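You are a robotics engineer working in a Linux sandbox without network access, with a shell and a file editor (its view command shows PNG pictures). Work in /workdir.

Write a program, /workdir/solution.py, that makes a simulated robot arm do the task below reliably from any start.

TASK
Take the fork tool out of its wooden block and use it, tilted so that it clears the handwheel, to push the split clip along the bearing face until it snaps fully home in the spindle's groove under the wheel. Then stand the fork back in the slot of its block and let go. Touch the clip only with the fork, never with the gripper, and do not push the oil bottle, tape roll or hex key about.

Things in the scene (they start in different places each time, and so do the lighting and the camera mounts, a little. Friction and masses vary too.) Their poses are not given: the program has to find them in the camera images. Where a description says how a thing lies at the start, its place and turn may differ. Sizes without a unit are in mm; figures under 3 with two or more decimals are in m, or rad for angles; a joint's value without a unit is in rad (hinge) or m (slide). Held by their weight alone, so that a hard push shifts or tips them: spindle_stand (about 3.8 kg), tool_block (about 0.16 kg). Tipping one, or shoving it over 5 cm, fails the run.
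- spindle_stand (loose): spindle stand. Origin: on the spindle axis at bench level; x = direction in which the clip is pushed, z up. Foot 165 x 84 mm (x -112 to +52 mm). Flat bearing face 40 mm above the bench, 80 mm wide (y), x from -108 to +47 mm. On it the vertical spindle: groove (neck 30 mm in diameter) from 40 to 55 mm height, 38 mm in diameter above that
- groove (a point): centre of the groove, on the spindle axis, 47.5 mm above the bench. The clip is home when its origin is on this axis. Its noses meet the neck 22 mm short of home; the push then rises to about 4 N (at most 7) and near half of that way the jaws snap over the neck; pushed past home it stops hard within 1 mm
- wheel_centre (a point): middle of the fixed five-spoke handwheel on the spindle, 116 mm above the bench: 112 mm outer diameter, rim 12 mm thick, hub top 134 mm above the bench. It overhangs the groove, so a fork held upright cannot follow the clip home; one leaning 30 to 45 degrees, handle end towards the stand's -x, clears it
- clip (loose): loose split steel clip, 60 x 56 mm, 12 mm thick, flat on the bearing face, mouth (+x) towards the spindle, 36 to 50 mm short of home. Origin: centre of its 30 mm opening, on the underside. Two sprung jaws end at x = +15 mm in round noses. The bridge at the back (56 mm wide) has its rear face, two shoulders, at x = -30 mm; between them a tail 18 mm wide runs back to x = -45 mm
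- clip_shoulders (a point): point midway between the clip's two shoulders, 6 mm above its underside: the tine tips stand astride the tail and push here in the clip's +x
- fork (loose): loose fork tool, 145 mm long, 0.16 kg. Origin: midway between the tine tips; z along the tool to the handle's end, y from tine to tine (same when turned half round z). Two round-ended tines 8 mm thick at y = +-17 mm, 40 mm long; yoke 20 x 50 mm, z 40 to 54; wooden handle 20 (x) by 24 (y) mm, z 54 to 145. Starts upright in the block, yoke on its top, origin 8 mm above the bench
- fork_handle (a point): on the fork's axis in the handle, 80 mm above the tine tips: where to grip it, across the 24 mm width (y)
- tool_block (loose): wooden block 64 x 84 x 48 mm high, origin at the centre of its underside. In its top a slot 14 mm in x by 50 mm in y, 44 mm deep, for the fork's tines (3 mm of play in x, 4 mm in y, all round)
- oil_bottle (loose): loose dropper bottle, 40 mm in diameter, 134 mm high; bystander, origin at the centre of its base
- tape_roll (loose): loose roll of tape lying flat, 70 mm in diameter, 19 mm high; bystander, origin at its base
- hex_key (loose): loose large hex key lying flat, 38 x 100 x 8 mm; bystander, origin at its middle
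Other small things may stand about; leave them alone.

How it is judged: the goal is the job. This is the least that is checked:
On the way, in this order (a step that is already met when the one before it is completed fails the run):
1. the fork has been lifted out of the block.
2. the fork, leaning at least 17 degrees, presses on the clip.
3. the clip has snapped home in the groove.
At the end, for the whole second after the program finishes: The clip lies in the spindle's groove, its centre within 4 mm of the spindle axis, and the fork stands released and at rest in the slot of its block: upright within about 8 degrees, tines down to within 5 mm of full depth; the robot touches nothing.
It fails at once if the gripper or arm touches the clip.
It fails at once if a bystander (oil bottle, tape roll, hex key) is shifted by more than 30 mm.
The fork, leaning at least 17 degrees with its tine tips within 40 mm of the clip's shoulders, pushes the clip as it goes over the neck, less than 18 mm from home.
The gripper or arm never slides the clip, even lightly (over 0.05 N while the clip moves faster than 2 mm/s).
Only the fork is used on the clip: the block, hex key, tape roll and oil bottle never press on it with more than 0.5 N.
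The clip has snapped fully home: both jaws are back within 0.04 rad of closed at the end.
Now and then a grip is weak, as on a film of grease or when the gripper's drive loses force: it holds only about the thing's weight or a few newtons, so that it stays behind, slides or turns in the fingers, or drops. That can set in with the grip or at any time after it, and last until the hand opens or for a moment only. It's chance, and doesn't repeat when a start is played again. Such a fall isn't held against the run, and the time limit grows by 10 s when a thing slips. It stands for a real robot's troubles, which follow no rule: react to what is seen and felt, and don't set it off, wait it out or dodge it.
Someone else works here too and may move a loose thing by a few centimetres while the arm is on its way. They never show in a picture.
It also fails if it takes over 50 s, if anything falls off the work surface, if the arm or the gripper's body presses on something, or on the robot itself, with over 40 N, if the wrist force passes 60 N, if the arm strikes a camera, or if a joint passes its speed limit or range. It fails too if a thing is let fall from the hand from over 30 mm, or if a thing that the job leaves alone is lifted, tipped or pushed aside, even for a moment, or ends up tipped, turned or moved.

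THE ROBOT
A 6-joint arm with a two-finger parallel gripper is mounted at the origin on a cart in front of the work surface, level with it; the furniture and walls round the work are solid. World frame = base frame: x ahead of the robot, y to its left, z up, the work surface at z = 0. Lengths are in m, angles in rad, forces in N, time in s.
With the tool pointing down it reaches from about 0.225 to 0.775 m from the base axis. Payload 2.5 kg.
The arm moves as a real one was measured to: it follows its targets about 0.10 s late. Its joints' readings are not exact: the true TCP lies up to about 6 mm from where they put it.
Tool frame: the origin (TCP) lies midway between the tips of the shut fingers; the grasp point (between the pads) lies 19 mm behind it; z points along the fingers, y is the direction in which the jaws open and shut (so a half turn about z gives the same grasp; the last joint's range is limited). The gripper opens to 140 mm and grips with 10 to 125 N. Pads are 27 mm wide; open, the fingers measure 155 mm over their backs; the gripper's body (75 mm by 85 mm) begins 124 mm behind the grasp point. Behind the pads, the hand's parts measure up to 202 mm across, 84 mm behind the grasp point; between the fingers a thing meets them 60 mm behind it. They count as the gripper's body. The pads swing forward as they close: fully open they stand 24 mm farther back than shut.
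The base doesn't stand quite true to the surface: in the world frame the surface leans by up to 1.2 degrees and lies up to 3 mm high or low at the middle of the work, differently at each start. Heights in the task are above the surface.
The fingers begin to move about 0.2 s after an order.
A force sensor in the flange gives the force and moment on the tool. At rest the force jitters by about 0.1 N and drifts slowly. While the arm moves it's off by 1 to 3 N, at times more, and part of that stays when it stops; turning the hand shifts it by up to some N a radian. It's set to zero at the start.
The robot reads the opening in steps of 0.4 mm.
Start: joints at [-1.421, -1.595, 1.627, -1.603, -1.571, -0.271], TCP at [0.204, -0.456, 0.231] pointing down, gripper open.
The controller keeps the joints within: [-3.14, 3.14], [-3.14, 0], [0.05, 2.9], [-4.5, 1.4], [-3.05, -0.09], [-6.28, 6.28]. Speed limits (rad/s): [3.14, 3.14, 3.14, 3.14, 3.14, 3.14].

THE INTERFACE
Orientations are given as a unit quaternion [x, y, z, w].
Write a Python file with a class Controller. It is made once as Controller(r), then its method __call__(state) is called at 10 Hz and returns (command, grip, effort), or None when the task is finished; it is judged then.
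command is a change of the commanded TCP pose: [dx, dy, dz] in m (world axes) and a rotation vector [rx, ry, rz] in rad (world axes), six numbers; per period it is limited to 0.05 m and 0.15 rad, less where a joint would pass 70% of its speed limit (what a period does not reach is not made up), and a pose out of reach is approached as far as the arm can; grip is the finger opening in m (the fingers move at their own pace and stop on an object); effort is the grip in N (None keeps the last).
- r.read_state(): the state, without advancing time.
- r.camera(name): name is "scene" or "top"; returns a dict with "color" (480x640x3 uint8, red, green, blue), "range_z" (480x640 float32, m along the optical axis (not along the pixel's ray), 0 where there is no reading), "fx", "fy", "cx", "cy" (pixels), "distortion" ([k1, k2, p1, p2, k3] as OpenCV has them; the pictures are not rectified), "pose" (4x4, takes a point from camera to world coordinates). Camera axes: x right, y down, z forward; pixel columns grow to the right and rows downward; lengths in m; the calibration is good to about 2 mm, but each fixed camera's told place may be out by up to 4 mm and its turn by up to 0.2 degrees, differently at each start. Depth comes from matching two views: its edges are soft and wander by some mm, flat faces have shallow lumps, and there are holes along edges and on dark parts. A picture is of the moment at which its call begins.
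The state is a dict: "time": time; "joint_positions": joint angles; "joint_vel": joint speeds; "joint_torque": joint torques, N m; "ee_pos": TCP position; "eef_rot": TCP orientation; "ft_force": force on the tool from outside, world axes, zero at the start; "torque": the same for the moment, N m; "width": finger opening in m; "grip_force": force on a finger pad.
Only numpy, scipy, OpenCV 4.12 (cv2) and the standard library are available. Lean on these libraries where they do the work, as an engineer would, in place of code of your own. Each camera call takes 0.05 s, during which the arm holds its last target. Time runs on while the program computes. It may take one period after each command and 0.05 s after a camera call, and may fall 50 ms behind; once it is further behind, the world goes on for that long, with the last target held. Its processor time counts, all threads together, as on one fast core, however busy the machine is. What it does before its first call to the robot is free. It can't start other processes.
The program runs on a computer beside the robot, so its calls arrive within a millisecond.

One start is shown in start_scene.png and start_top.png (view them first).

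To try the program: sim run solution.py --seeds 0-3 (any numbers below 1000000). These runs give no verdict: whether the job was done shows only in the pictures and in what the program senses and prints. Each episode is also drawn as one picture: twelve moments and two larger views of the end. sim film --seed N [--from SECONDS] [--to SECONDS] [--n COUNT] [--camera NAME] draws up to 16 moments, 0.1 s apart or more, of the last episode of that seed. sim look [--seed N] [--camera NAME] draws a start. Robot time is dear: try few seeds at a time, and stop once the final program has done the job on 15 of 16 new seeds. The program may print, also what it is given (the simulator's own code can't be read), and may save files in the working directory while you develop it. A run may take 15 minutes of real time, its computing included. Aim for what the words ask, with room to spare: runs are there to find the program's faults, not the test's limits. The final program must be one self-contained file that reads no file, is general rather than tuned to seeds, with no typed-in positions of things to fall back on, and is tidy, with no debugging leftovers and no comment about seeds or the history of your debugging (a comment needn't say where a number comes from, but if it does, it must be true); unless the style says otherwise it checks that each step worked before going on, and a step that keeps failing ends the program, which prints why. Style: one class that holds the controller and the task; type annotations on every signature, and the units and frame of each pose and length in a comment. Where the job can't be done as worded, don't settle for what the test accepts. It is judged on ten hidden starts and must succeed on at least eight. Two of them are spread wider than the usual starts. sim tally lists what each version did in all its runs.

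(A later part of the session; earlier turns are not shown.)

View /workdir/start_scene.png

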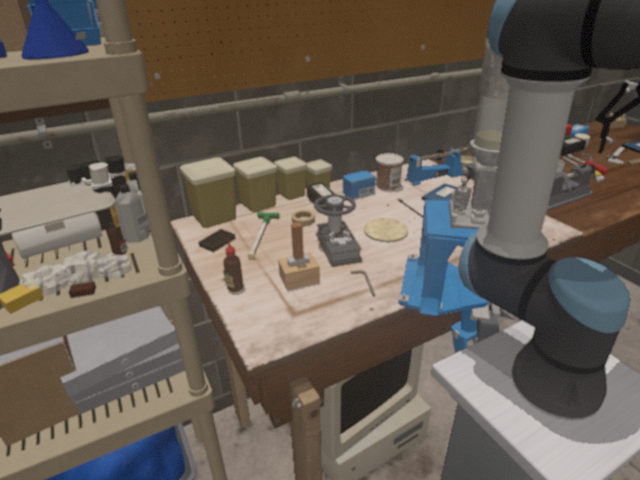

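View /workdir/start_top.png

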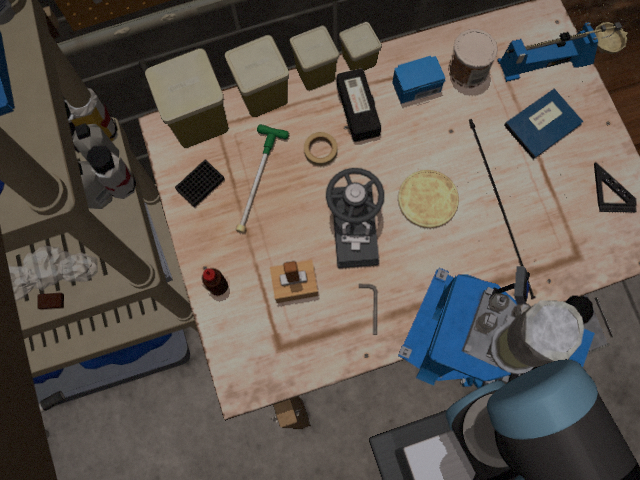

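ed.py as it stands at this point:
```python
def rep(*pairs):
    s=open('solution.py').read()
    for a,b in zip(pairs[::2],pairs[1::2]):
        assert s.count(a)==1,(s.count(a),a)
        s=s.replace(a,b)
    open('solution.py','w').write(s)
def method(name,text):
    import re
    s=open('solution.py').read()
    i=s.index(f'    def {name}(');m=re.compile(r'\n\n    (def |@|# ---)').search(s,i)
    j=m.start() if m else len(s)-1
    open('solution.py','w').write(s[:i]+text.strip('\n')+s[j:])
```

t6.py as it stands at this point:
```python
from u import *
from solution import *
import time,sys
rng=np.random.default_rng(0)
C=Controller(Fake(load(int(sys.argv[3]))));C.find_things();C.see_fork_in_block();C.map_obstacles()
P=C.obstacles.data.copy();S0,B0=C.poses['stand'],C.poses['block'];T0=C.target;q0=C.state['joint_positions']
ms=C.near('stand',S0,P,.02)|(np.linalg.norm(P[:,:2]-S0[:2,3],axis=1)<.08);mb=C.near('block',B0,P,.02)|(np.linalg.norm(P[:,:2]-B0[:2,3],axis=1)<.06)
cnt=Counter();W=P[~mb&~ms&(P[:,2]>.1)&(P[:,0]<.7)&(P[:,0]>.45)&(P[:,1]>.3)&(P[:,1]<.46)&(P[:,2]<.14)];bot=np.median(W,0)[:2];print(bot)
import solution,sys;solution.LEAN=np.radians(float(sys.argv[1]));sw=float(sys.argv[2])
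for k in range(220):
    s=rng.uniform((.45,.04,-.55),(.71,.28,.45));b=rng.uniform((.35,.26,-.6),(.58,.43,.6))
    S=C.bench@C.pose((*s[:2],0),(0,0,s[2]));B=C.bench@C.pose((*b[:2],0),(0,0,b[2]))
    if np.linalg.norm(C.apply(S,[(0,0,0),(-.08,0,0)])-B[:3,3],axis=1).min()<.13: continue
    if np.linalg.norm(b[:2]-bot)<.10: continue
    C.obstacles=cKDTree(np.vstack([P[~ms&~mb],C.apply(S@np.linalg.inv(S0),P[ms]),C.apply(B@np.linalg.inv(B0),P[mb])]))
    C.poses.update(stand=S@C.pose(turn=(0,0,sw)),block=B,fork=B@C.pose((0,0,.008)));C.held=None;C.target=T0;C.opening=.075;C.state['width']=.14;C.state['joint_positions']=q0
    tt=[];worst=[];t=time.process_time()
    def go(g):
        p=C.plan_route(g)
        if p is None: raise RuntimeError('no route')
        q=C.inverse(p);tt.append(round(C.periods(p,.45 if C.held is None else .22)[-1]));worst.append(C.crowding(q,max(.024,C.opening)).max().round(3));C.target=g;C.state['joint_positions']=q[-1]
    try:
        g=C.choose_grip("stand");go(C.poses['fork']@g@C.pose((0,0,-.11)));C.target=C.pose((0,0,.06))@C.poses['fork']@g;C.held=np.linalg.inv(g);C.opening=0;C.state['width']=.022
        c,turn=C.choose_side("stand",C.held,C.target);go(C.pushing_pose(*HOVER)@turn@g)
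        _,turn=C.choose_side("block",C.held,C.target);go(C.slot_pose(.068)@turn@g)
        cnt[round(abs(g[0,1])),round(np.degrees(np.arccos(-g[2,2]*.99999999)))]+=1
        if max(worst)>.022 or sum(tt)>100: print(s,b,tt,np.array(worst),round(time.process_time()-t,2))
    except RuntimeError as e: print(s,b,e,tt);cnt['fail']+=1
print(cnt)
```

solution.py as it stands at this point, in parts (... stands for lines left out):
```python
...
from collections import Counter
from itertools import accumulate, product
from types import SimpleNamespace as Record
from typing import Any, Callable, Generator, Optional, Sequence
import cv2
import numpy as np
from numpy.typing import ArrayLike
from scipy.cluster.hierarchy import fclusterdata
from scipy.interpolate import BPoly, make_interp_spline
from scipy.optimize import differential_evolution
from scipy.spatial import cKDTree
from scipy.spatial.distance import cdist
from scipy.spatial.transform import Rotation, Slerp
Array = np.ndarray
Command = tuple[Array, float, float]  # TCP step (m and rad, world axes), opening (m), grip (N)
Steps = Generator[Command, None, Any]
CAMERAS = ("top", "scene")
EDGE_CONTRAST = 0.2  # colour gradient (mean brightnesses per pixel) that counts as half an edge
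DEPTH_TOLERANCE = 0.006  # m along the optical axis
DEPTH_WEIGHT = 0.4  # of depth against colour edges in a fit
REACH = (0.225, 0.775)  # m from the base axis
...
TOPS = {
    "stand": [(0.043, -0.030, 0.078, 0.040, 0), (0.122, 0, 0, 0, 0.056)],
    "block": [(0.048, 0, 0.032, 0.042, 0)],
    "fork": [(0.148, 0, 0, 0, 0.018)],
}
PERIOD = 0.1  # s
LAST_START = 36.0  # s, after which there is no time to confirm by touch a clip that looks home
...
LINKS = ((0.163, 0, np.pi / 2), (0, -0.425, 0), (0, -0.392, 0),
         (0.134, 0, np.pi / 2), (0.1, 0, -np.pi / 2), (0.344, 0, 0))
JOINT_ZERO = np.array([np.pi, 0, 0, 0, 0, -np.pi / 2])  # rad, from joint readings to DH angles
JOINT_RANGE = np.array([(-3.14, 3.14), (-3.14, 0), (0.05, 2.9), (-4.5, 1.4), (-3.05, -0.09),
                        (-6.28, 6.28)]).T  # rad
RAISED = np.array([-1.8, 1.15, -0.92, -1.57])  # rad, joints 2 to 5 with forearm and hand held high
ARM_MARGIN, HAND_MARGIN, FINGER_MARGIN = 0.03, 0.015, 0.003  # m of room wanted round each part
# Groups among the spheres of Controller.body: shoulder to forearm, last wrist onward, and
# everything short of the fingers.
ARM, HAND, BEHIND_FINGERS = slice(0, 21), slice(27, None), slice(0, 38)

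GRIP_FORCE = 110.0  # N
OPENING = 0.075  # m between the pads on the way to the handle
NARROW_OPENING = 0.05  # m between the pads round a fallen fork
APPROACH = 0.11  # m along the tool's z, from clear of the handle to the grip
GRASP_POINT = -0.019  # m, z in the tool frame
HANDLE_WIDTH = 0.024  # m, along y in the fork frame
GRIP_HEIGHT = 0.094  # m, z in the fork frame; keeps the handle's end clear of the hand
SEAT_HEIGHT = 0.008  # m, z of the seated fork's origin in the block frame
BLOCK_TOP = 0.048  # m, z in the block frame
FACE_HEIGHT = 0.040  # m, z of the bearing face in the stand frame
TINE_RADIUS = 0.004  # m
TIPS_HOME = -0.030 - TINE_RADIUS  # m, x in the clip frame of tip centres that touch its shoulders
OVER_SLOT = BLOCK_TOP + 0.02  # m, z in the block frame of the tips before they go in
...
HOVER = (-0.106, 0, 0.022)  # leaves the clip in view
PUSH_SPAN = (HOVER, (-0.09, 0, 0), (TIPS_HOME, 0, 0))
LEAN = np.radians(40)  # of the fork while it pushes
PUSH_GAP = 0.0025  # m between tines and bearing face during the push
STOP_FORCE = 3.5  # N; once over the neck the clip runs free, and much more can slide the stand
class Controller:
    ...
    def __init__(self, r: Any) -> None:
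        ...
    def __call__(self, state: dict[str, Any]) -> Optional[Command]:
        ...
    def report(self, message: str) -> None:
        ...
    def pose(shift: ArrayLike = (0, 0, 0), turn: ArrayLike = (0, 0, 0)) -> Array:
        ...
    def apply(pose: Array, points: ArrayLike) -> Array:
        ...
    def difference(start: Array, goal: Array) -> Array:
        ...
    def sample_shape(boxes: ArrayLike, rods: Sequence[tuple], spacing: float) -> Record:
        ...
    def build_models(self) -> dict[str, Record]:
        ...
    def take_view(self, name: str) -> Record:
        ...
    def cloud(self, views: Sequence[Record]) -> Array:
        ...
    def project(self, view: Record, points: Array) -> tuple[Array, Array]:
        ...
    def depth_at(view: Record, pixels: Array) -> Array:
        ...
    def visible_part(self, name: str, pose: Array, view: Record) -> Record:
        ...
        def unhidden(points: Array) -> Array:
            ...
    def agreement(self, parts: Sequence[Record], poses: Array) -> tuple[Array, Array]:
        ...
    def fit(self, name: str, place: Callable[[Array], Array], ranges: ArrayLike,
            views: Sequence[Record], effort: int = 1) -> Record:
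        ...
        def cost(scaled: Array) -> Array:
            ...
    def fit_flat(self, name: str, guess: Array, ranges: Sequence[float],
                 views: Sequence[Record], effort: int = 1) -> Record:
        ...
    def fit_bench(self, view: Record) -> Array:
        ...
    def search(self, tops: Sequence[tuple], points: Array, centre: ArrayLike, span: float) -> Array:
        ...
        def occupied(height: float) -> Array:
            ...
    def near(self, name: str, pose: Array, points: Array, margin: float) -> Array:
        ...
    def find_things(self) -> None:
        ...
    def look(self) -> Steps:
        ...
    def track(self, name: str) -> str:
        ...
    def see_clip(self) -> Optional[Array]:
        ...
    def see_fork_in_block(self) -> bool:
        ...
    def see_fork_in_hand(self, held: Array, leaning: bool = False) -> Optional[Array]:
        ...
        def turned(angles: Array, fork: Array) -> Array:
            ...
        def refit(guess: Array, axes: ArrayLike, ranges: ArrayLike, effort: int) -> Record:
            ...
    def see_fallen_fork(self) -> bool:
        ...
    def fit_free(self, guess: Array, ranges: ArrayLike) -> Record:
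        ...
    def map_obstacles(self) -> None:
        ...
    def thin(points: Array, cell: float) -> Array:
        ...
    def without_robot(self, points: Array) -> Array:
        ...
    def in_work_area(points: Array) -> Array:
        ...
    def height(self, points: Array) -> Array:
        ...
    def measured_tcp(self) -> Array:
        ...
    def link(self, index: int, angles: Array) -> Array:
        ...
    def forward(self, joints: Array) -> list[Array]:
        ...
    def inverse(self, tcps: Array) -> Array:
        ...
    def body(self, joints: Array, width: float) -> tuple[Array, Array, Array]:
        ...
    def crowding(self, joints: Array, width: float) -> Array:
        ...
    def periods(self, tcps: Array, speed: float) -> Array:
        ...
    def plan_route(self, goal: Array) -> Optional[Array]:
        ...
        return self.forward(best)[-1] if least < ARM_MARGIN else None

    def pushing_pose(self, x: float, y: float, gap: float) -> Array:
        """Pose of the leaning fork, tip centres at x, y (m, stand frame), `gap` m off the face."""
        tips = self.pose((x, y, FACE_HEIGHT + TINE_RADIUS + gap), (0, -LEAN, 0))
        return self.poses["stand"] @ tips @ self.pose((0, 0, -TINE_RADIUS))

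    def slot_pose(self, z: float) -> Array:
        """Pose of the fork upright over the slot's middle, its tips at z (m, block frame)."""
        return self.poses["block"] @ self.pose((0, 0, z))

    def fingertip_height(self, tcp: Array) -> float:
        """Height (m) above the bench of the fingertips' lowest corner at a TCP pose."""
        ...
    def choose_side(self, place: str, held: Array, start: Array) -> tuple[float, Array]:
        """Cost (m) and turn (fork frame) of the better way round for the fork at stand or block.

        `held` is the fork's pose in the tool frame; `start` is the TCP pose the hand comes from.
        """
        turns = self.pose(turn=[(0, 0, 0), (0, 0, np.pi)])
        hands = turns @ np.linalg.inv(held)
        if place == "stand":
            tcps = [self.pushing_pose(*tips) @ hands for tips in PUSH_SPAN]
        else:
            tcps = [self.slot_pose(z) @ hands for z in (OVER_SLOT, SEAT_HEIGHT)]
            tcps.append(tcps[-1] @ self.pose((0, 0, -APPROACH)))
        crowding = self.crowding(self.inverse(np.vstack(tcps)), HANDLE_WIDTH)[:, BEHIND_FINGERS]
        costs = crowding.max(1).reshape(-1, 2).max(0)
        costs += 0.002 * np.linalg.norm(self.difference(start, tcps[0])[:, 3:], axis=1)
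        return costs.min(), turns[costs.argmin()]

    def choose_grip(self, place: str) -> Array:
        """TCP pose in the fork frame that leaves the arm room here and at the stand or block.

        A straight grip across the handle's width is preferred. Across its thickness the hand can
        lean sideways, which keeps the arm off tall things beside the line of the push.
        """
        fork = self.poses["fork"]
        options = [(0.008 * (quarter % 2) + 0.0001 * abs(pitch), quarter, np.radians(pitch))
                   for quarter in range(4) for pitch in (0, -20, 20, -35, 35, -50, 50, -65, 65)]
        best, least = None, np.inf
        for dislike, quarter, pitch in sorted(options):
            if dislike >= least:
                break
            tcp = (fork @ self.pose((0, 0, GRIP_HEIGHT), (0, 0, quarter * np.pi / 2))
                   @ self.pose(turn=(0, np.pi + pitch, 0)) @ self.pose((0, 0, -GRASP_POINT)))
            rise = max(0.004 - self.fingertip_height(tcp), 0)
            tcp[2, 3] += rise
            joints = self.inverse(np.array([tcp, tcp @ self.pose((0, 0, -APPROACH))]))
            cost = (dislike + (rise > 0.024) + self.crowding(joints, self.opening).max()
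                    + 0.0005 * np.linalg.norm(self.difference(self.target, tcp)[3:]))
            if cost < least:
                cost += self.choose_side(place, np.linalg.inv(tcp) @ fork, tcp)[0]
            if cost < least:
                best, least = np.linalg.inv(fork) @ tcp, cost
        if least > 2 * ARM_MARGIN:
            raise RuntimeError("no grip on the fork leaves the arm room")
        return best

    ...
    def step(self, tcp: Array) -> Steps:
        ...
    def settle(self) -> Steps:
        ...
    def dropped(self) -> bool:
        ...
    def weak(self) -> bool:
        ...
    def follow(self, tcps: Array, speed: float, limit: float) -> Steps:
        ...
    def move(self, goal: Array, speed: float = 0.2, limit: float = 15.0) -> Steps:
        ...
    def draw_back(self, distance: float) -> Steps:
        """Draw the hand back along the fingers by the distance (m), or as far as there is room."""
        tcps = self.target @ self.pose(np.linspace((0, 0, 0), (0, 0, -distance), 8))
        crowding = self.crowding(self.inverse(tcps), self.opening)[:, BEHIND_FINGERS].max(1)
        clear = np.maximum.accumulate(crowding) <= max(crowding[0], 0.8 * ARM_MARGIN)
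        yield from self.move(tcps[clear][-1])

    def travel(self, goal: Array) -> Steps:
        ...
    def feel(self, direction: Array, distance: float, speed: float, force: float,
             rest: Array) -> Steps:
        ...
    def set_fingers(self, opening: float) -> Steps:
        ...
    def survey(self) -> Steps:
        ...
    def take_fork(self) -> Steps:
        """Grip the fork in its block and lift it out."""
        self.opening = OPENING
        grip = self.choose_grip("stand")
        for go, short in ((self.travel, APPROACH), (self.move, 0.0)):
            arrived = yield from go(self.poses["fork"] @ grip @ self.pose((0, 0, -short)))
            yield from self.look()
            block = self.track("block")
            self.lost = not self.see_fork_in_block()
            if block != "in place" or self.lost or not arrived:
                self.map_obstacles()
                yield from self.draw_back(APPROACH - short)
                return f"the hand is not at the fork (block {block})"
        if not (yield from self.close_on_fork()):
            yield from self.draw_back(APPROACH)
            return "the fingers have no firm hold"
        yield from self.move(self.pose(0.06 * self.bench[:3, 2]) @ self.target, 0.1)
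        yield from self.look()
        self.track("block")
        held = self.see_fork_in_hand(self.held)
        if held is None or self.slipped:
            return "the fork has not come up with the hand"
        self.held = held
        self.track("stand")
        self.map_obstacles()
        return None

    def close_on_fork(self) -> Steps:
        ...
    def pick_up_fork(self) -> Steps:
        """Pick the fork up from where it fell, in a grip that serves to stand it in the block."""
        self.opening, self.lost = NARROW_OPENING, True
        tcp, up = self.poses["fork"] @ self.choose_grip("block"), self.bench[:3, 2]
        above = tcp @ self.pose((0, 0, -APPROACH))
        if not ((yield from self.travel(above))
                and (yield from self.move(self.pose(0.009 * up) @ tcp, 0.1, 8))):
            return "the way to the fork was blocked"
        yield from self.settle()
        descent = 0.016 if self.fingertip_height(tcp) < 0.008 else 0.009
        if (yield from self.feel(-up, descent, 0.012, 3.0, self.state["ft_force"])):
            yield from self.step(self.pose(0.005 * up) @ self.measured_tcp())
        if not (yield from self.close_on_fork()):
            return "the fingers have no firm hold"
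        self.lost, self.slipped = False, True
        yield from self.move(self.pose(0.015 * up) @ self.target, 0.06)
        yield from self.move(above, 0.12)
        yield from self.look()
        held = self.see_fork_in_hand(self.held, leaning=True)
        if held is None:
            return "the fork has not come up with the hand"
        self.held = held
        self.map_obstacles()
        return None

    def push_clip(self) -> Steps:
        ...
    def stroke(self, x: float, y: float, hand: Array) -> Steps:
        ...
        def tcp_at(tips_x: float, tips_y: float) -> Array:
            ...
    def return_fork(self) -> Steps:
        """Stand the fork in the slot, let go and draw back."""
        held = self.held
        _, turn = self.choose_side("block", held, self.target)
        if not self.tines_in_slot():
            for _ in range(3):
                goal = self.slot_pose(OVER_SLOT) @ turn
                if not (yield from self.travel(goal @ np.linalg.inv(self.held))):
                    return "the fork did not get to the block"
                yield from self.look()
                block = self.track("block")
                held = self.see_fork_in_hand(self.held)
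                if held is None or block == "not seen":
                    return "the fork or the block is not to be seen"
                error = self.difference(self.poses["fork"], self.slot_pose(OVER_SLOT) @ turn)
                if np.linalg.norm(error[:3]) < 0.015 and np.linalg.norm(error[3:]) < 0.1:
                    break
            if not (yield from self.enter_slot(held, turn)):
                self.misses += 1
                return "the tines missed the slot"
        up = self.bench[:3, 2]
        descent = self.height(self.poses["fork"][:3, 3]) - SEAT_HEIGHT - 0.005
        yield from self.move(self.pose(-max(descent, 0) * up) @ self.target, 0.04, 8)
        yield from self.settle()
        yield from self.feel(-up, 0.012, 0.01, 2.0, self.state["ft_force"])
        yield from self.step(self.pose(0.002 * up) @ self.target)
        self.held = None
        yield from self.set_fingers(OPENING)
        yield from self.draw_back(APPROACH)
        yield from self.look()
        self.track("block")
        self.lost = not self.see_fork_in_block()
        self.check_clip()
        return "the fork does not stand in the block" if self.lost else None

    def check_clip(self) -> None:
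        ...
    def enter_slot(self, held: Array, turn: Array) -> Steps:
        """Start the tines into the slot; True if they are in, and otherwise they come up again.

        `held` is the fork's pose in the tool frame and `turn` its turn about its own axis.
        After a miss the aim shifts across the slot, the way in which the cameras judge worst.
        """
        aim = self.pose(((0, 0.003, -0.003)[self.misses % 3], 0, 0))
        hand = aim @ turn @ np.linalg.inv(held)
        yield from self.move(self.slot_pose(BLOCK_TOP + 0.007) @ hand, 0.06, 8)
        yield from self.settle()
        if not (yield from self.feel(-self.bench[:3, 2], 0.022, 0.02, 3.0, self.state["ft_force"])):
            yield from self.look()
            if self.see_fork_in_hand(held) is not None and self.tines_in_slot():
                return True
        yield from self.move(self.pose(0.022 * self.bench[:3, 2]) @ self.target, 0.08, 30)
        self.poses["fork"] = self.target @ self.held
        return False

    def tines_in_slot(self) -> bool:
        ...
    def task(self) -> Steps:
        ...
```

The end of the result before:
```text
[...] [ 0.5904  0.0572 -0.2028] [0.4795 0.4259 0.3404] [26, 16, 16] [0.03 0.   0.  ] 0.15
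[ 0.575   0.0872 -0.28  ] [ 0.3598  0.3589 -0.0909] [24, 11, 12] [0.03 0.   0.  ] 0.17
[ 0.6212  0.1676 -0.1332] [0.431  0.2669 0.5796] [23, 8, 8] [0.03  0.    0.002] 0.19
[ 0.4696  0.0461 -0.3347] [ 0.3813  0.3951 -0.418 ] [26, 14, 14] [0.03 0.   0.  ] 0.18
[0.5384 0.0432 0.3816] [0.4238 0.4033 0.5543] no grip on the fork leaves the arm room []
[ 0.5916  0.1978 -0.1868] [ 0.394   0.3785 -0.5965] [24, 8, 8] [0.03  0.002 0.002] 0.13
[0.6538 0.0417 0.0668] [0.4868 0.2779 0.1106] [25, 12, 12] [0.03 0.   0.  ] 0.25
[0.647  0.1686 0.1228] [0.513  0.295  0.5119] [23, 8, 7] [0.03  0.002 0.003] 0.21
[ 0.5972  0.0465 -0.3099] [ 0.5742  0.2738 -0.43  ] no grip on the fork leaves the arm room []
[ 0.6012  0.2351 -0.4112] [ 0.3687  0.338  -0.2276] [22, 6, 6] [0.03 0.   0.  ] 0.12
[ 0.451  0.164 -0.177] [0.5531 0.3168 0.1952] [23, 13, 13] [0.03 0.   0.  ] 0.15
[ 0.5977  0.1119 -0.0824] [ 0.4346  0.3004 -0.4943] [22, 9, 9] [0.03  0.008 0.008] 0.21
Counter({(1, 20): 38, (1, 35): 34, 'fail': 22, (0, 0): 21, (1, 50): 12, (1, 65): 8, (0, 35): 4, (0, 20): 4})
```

```bash
cd /workdir; export OMP_NUM_THREADS=1 OPENBLAS_NUM_THREADS=1; python3 - <<'E'
from ed import *
rep("APPROACH = 0.11  # m along the tool's z, from clear of the handle to the grip","APPROACH = 0.10  # m of descent, square to the bench, from clear of the handle to the grip",
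'tcps.append(tcps[-1] @ self.pose((0, 0, -APPROACH)))','tcps.append(self.above(tcps[-1], APPROACH))',
'np.array([tcp, tcp @ self.pose((0, 0, -APPROACH))])','np.array([tcp, self.above(tcp, APPROACH)])',
'''        above = tcp @ self.pose((0, 0, -APPROACH))
''','','self.travel(above)','self.travel(self.above(tcp, APPROACH))','self.move(above, 0.12)','self.move(self.above(tcp, APPROACH), 0.12)',
'self.pose(0.009 * up) @ tcp','self.above(tcp, 0.009)','self.pose(0.005 * up) @ self.measured_tcp()','self.above(self.measured_tcp(), 0.005)',
'        yield from self.move(self.pose(0.015 * up) @ self.target, 0.06)\n','',
'go(self.poses["fork"] @ grip @ self.pose((0, 0, -short)))','go(self.above(self.poses["fork"] @ grip, short))',
'self.pose(0.06 * self.bench[:3, 2]) @ self.target','self.above(self.target, OVER_SLOT - SEAT_HEIGHT)',
'self.pose(-max(descent, 0) * up) @ self.target','self.above(self.target, -max(descent, 0))',
'self.pose(0.002 * up) @ self.target','self.above(self.target, 0.002)',
'self.pose(0.022 * self.bench[:3, 2]) @ self.target','self.above(self.target, 0.022)',
'"""Draw the hand back along the fingers by the distance (m), or as far as there is room."""','"""Raise the hand by the distance (m), or as far as there is room."""',
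'self.target @ self.pose(np.linspace((0, 0, 0), (0, 0, -distance), 8))','np.array([self.above(self.target, rise) for rise in np.linspace(0, distance, 8)])',
'(0, -20, 20, -35, 35, -50, 50, -65, 65)]','range(-60, 61, 10)]',
'''    def slot_pose(''','''    def above(self, pose: Array, rise: float) -> Array:
        """The pose(s) raised square to the bench by `rise` (m)."""
        return self.pose(rise * self.bench[:3, 2]) @ pose

    def slot_pose(''')
s=open('t6.py').read().replace("go(C.poses['fork']@g@C.pose((0,0,-.11)))","go(C.above(C.poses['fork']@g,.1))").replace("max(worst)>.022 or sum(tt)>100","max(worst[1:])>.028")
open('t6.py','w').write(s)
E
for s in 5 6 8 3; do python3 t6.py 40 0 $s > o_$s.txt & done; wait; cat o_*.txt; rm o_*.txt
```

```text
[0.5556 0.4006]
[0.5395 0.1433 0.4161] [ 0.4793  0.304  -0.31  ] no grip on the fork leaves the arm room []
[0.542  0.0429 0.3799] [ 0.4051  0.306  -0.1492] no grip on the fork leaves the arm room []
[0.6864 0.1368 0.2703] [ 0.5559  0.2985 -0.5609] no grip on the fork leaves the arm room []
[0.4707 0.0654 0.3054] [0.4321 0.3566 0.0042] no grip on the fork leaves the arm room []
[0.6129 0.0585 0.2198] [ 0.3784  0.3758 -0.1174] [24, 33, 35] [0.041 0.035 0.035] 0.28
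[0.6659 0.1353 0.3155] [ 0.5211  0.2942 -0.4982] no grip on the fork leaves the arm room []
[0.5384 0.0432 0.3816] [0.4238 0.4033 0.5543] no grip on the fork leaves the arm room []
Counter({(1, 30): 22, (1, 40): 20, (1, 20): 16, (0, 0): 12, (1, 50): 9, (1, 10): 7, (1, 60): 7, 'fail': 6, (0, 10): 5, (0, 30): 2, (0, 20): 1, (0, 40): 1})
[0.5669 0.3433]
[0.6465 0.1445 0.4328] [ 0.4486  0.4023 -0.5826] no grip on the fork leaves the arm room []
[0.542  0.0429 0.3799] [ 0.4051  0.306  -0.1492] [22, 42, 32] [0.04 0.04 0.04] 0.41
[0.4707 0.0654 0.3054] [0.4321 0.3566 0.0042] no grip on the fork leaves the arm room []
[0.6129 0.0585 0.2198] [ 0.3784  0.3758 -0.1174] [23, 34, 36] [0.038 0.037 0.037] 0.38
[0.4589 0.072  0.2828] [0.508  0.4269 0.3078] [25, 39, 35] [0.038 0.051 0.051] 0.48
[0.5384 0.0432 0.3816] [0.4238 0.4033 0.5543] [24, 37, 46] [0.038 0.033 0.033] 0.38
Counter({(1, 40): 21, (0, 0): 18, (1, 30): 17, (1, 20): 16, (1, 50): 10, (1, 10): 7, (1, 60): 5, (0, 10): 4, 'fail': 2})
[0.5859 0.3537]
[0.5395 0.1433 0.4161] [ 0.4793  0.304  -0.31  ] no grip on the fork leaves the arm room []
[0.5861 0.0613 0.4319] [0.4814 0.2611 0.3272] [23, 39, 37] [0.015 0.036 0.036] 0.28
[ 0.6758  0.1158 -0.0419] [ 0.4867  0.3828 -0.423 ] no grip on the fork leaves the arm room []
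[ 0.4817  0.0583 -0.0158] [ 0.3881  0.3972 -0.5729] [44, 23, 20] [0.015 0.044 0.044] 0.28
[0.6597 0.1483 0.3268] [ 0.4884  0.3942 -0.3751] no grip on the fork leaves the arm room []
[0.542  0.0429 0.3799] [ 0.4051  0.306  -0.1492] no grip on the fork leaves the arm room []
[0.4707 0.0654 0.3054] [0.4321 0.3566 0.0042] no grip on the fork leaves the arm room []
[0.6129 0.0585 0.2198] [ 0.3784  0.3758 -0.1174] [23, 33, 37] [0.015 0.036 0.036] 0.28
[0.4589 0.072  0.2828] [0.508  0.4269 0.3078] [25, 34, 45] [0.015 0.05  0.05 ] 0.34
[0.5384 0.0432 0.3816] [0.4238 0.4033 0.5543] no grip on the fork leaves the arm room []
Counter({(1, 30): 23, (1, 40): 21, (0, 0): 17, (1, 20): 16, (1, 50): 11, (0, 10): 8, (1, 10): 6, 'fail': 6, (1, 60): 6, (0, 30): 1})
[0.6042 0.425 ]
[0.5395 0.1433 0.4161] [ 0.4793  0.304  -0.31  ] no grip on the fork leaves the arm room []
[0.4691 0.0569 0.3189] [ 0.4958  0.3444 -0.4037] no grip on the fork leaves the arm room []
[ 0.6758  0.1158 -0.0419] [ 0.4867  0.3828 -0.423 ] no grip on the fork leaves the arm room []
[0.6597 0.1483 0.3268] [ 0.4884  0.3942 -0.3751] no grip on the fork leaves the arm room []
[0.6465 0.1445 0.4328] [ 0.4486  0.4023 -0.5826] no grip on the fork leaves the arm room []
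[0.5722 0.1182 0.1843] [ 0.5444  0.3148 -0.4142] no grip on the fork leaves the arm room []
[0.542  0.0429 0.3799] [ 0.4051  0.306  -0.1492] no grip on the fork leaves the arm room []
[0.6864 0.1368 0.2703] [ 0.5559  0.2985 -0.5609] no grip on the fork leaves the arm room []
[0.4707 0.0654 0.3054] [0.4321 0.3566 0.0042] no grip on the fork leaves the arm room []
[0.6659 0.1353 0.3155] [ 0.5211  0.2942 -0.4982] no grip on the fork leaves the arm room []
[0.5384 0.0432 0.3816] [0.4238 0.4033 0.5543] no grip on the fork leaves the arm room []
Counter({(1, 20): 25, (1, 30): 24, (1, 40): 20, (0, 0): 18, (1, 50): 14, (1, 60): 11, 'fail': 11, (1, 10): 9, (0, 10): 8, (0, 30): 2, (0, 20): 1})
```

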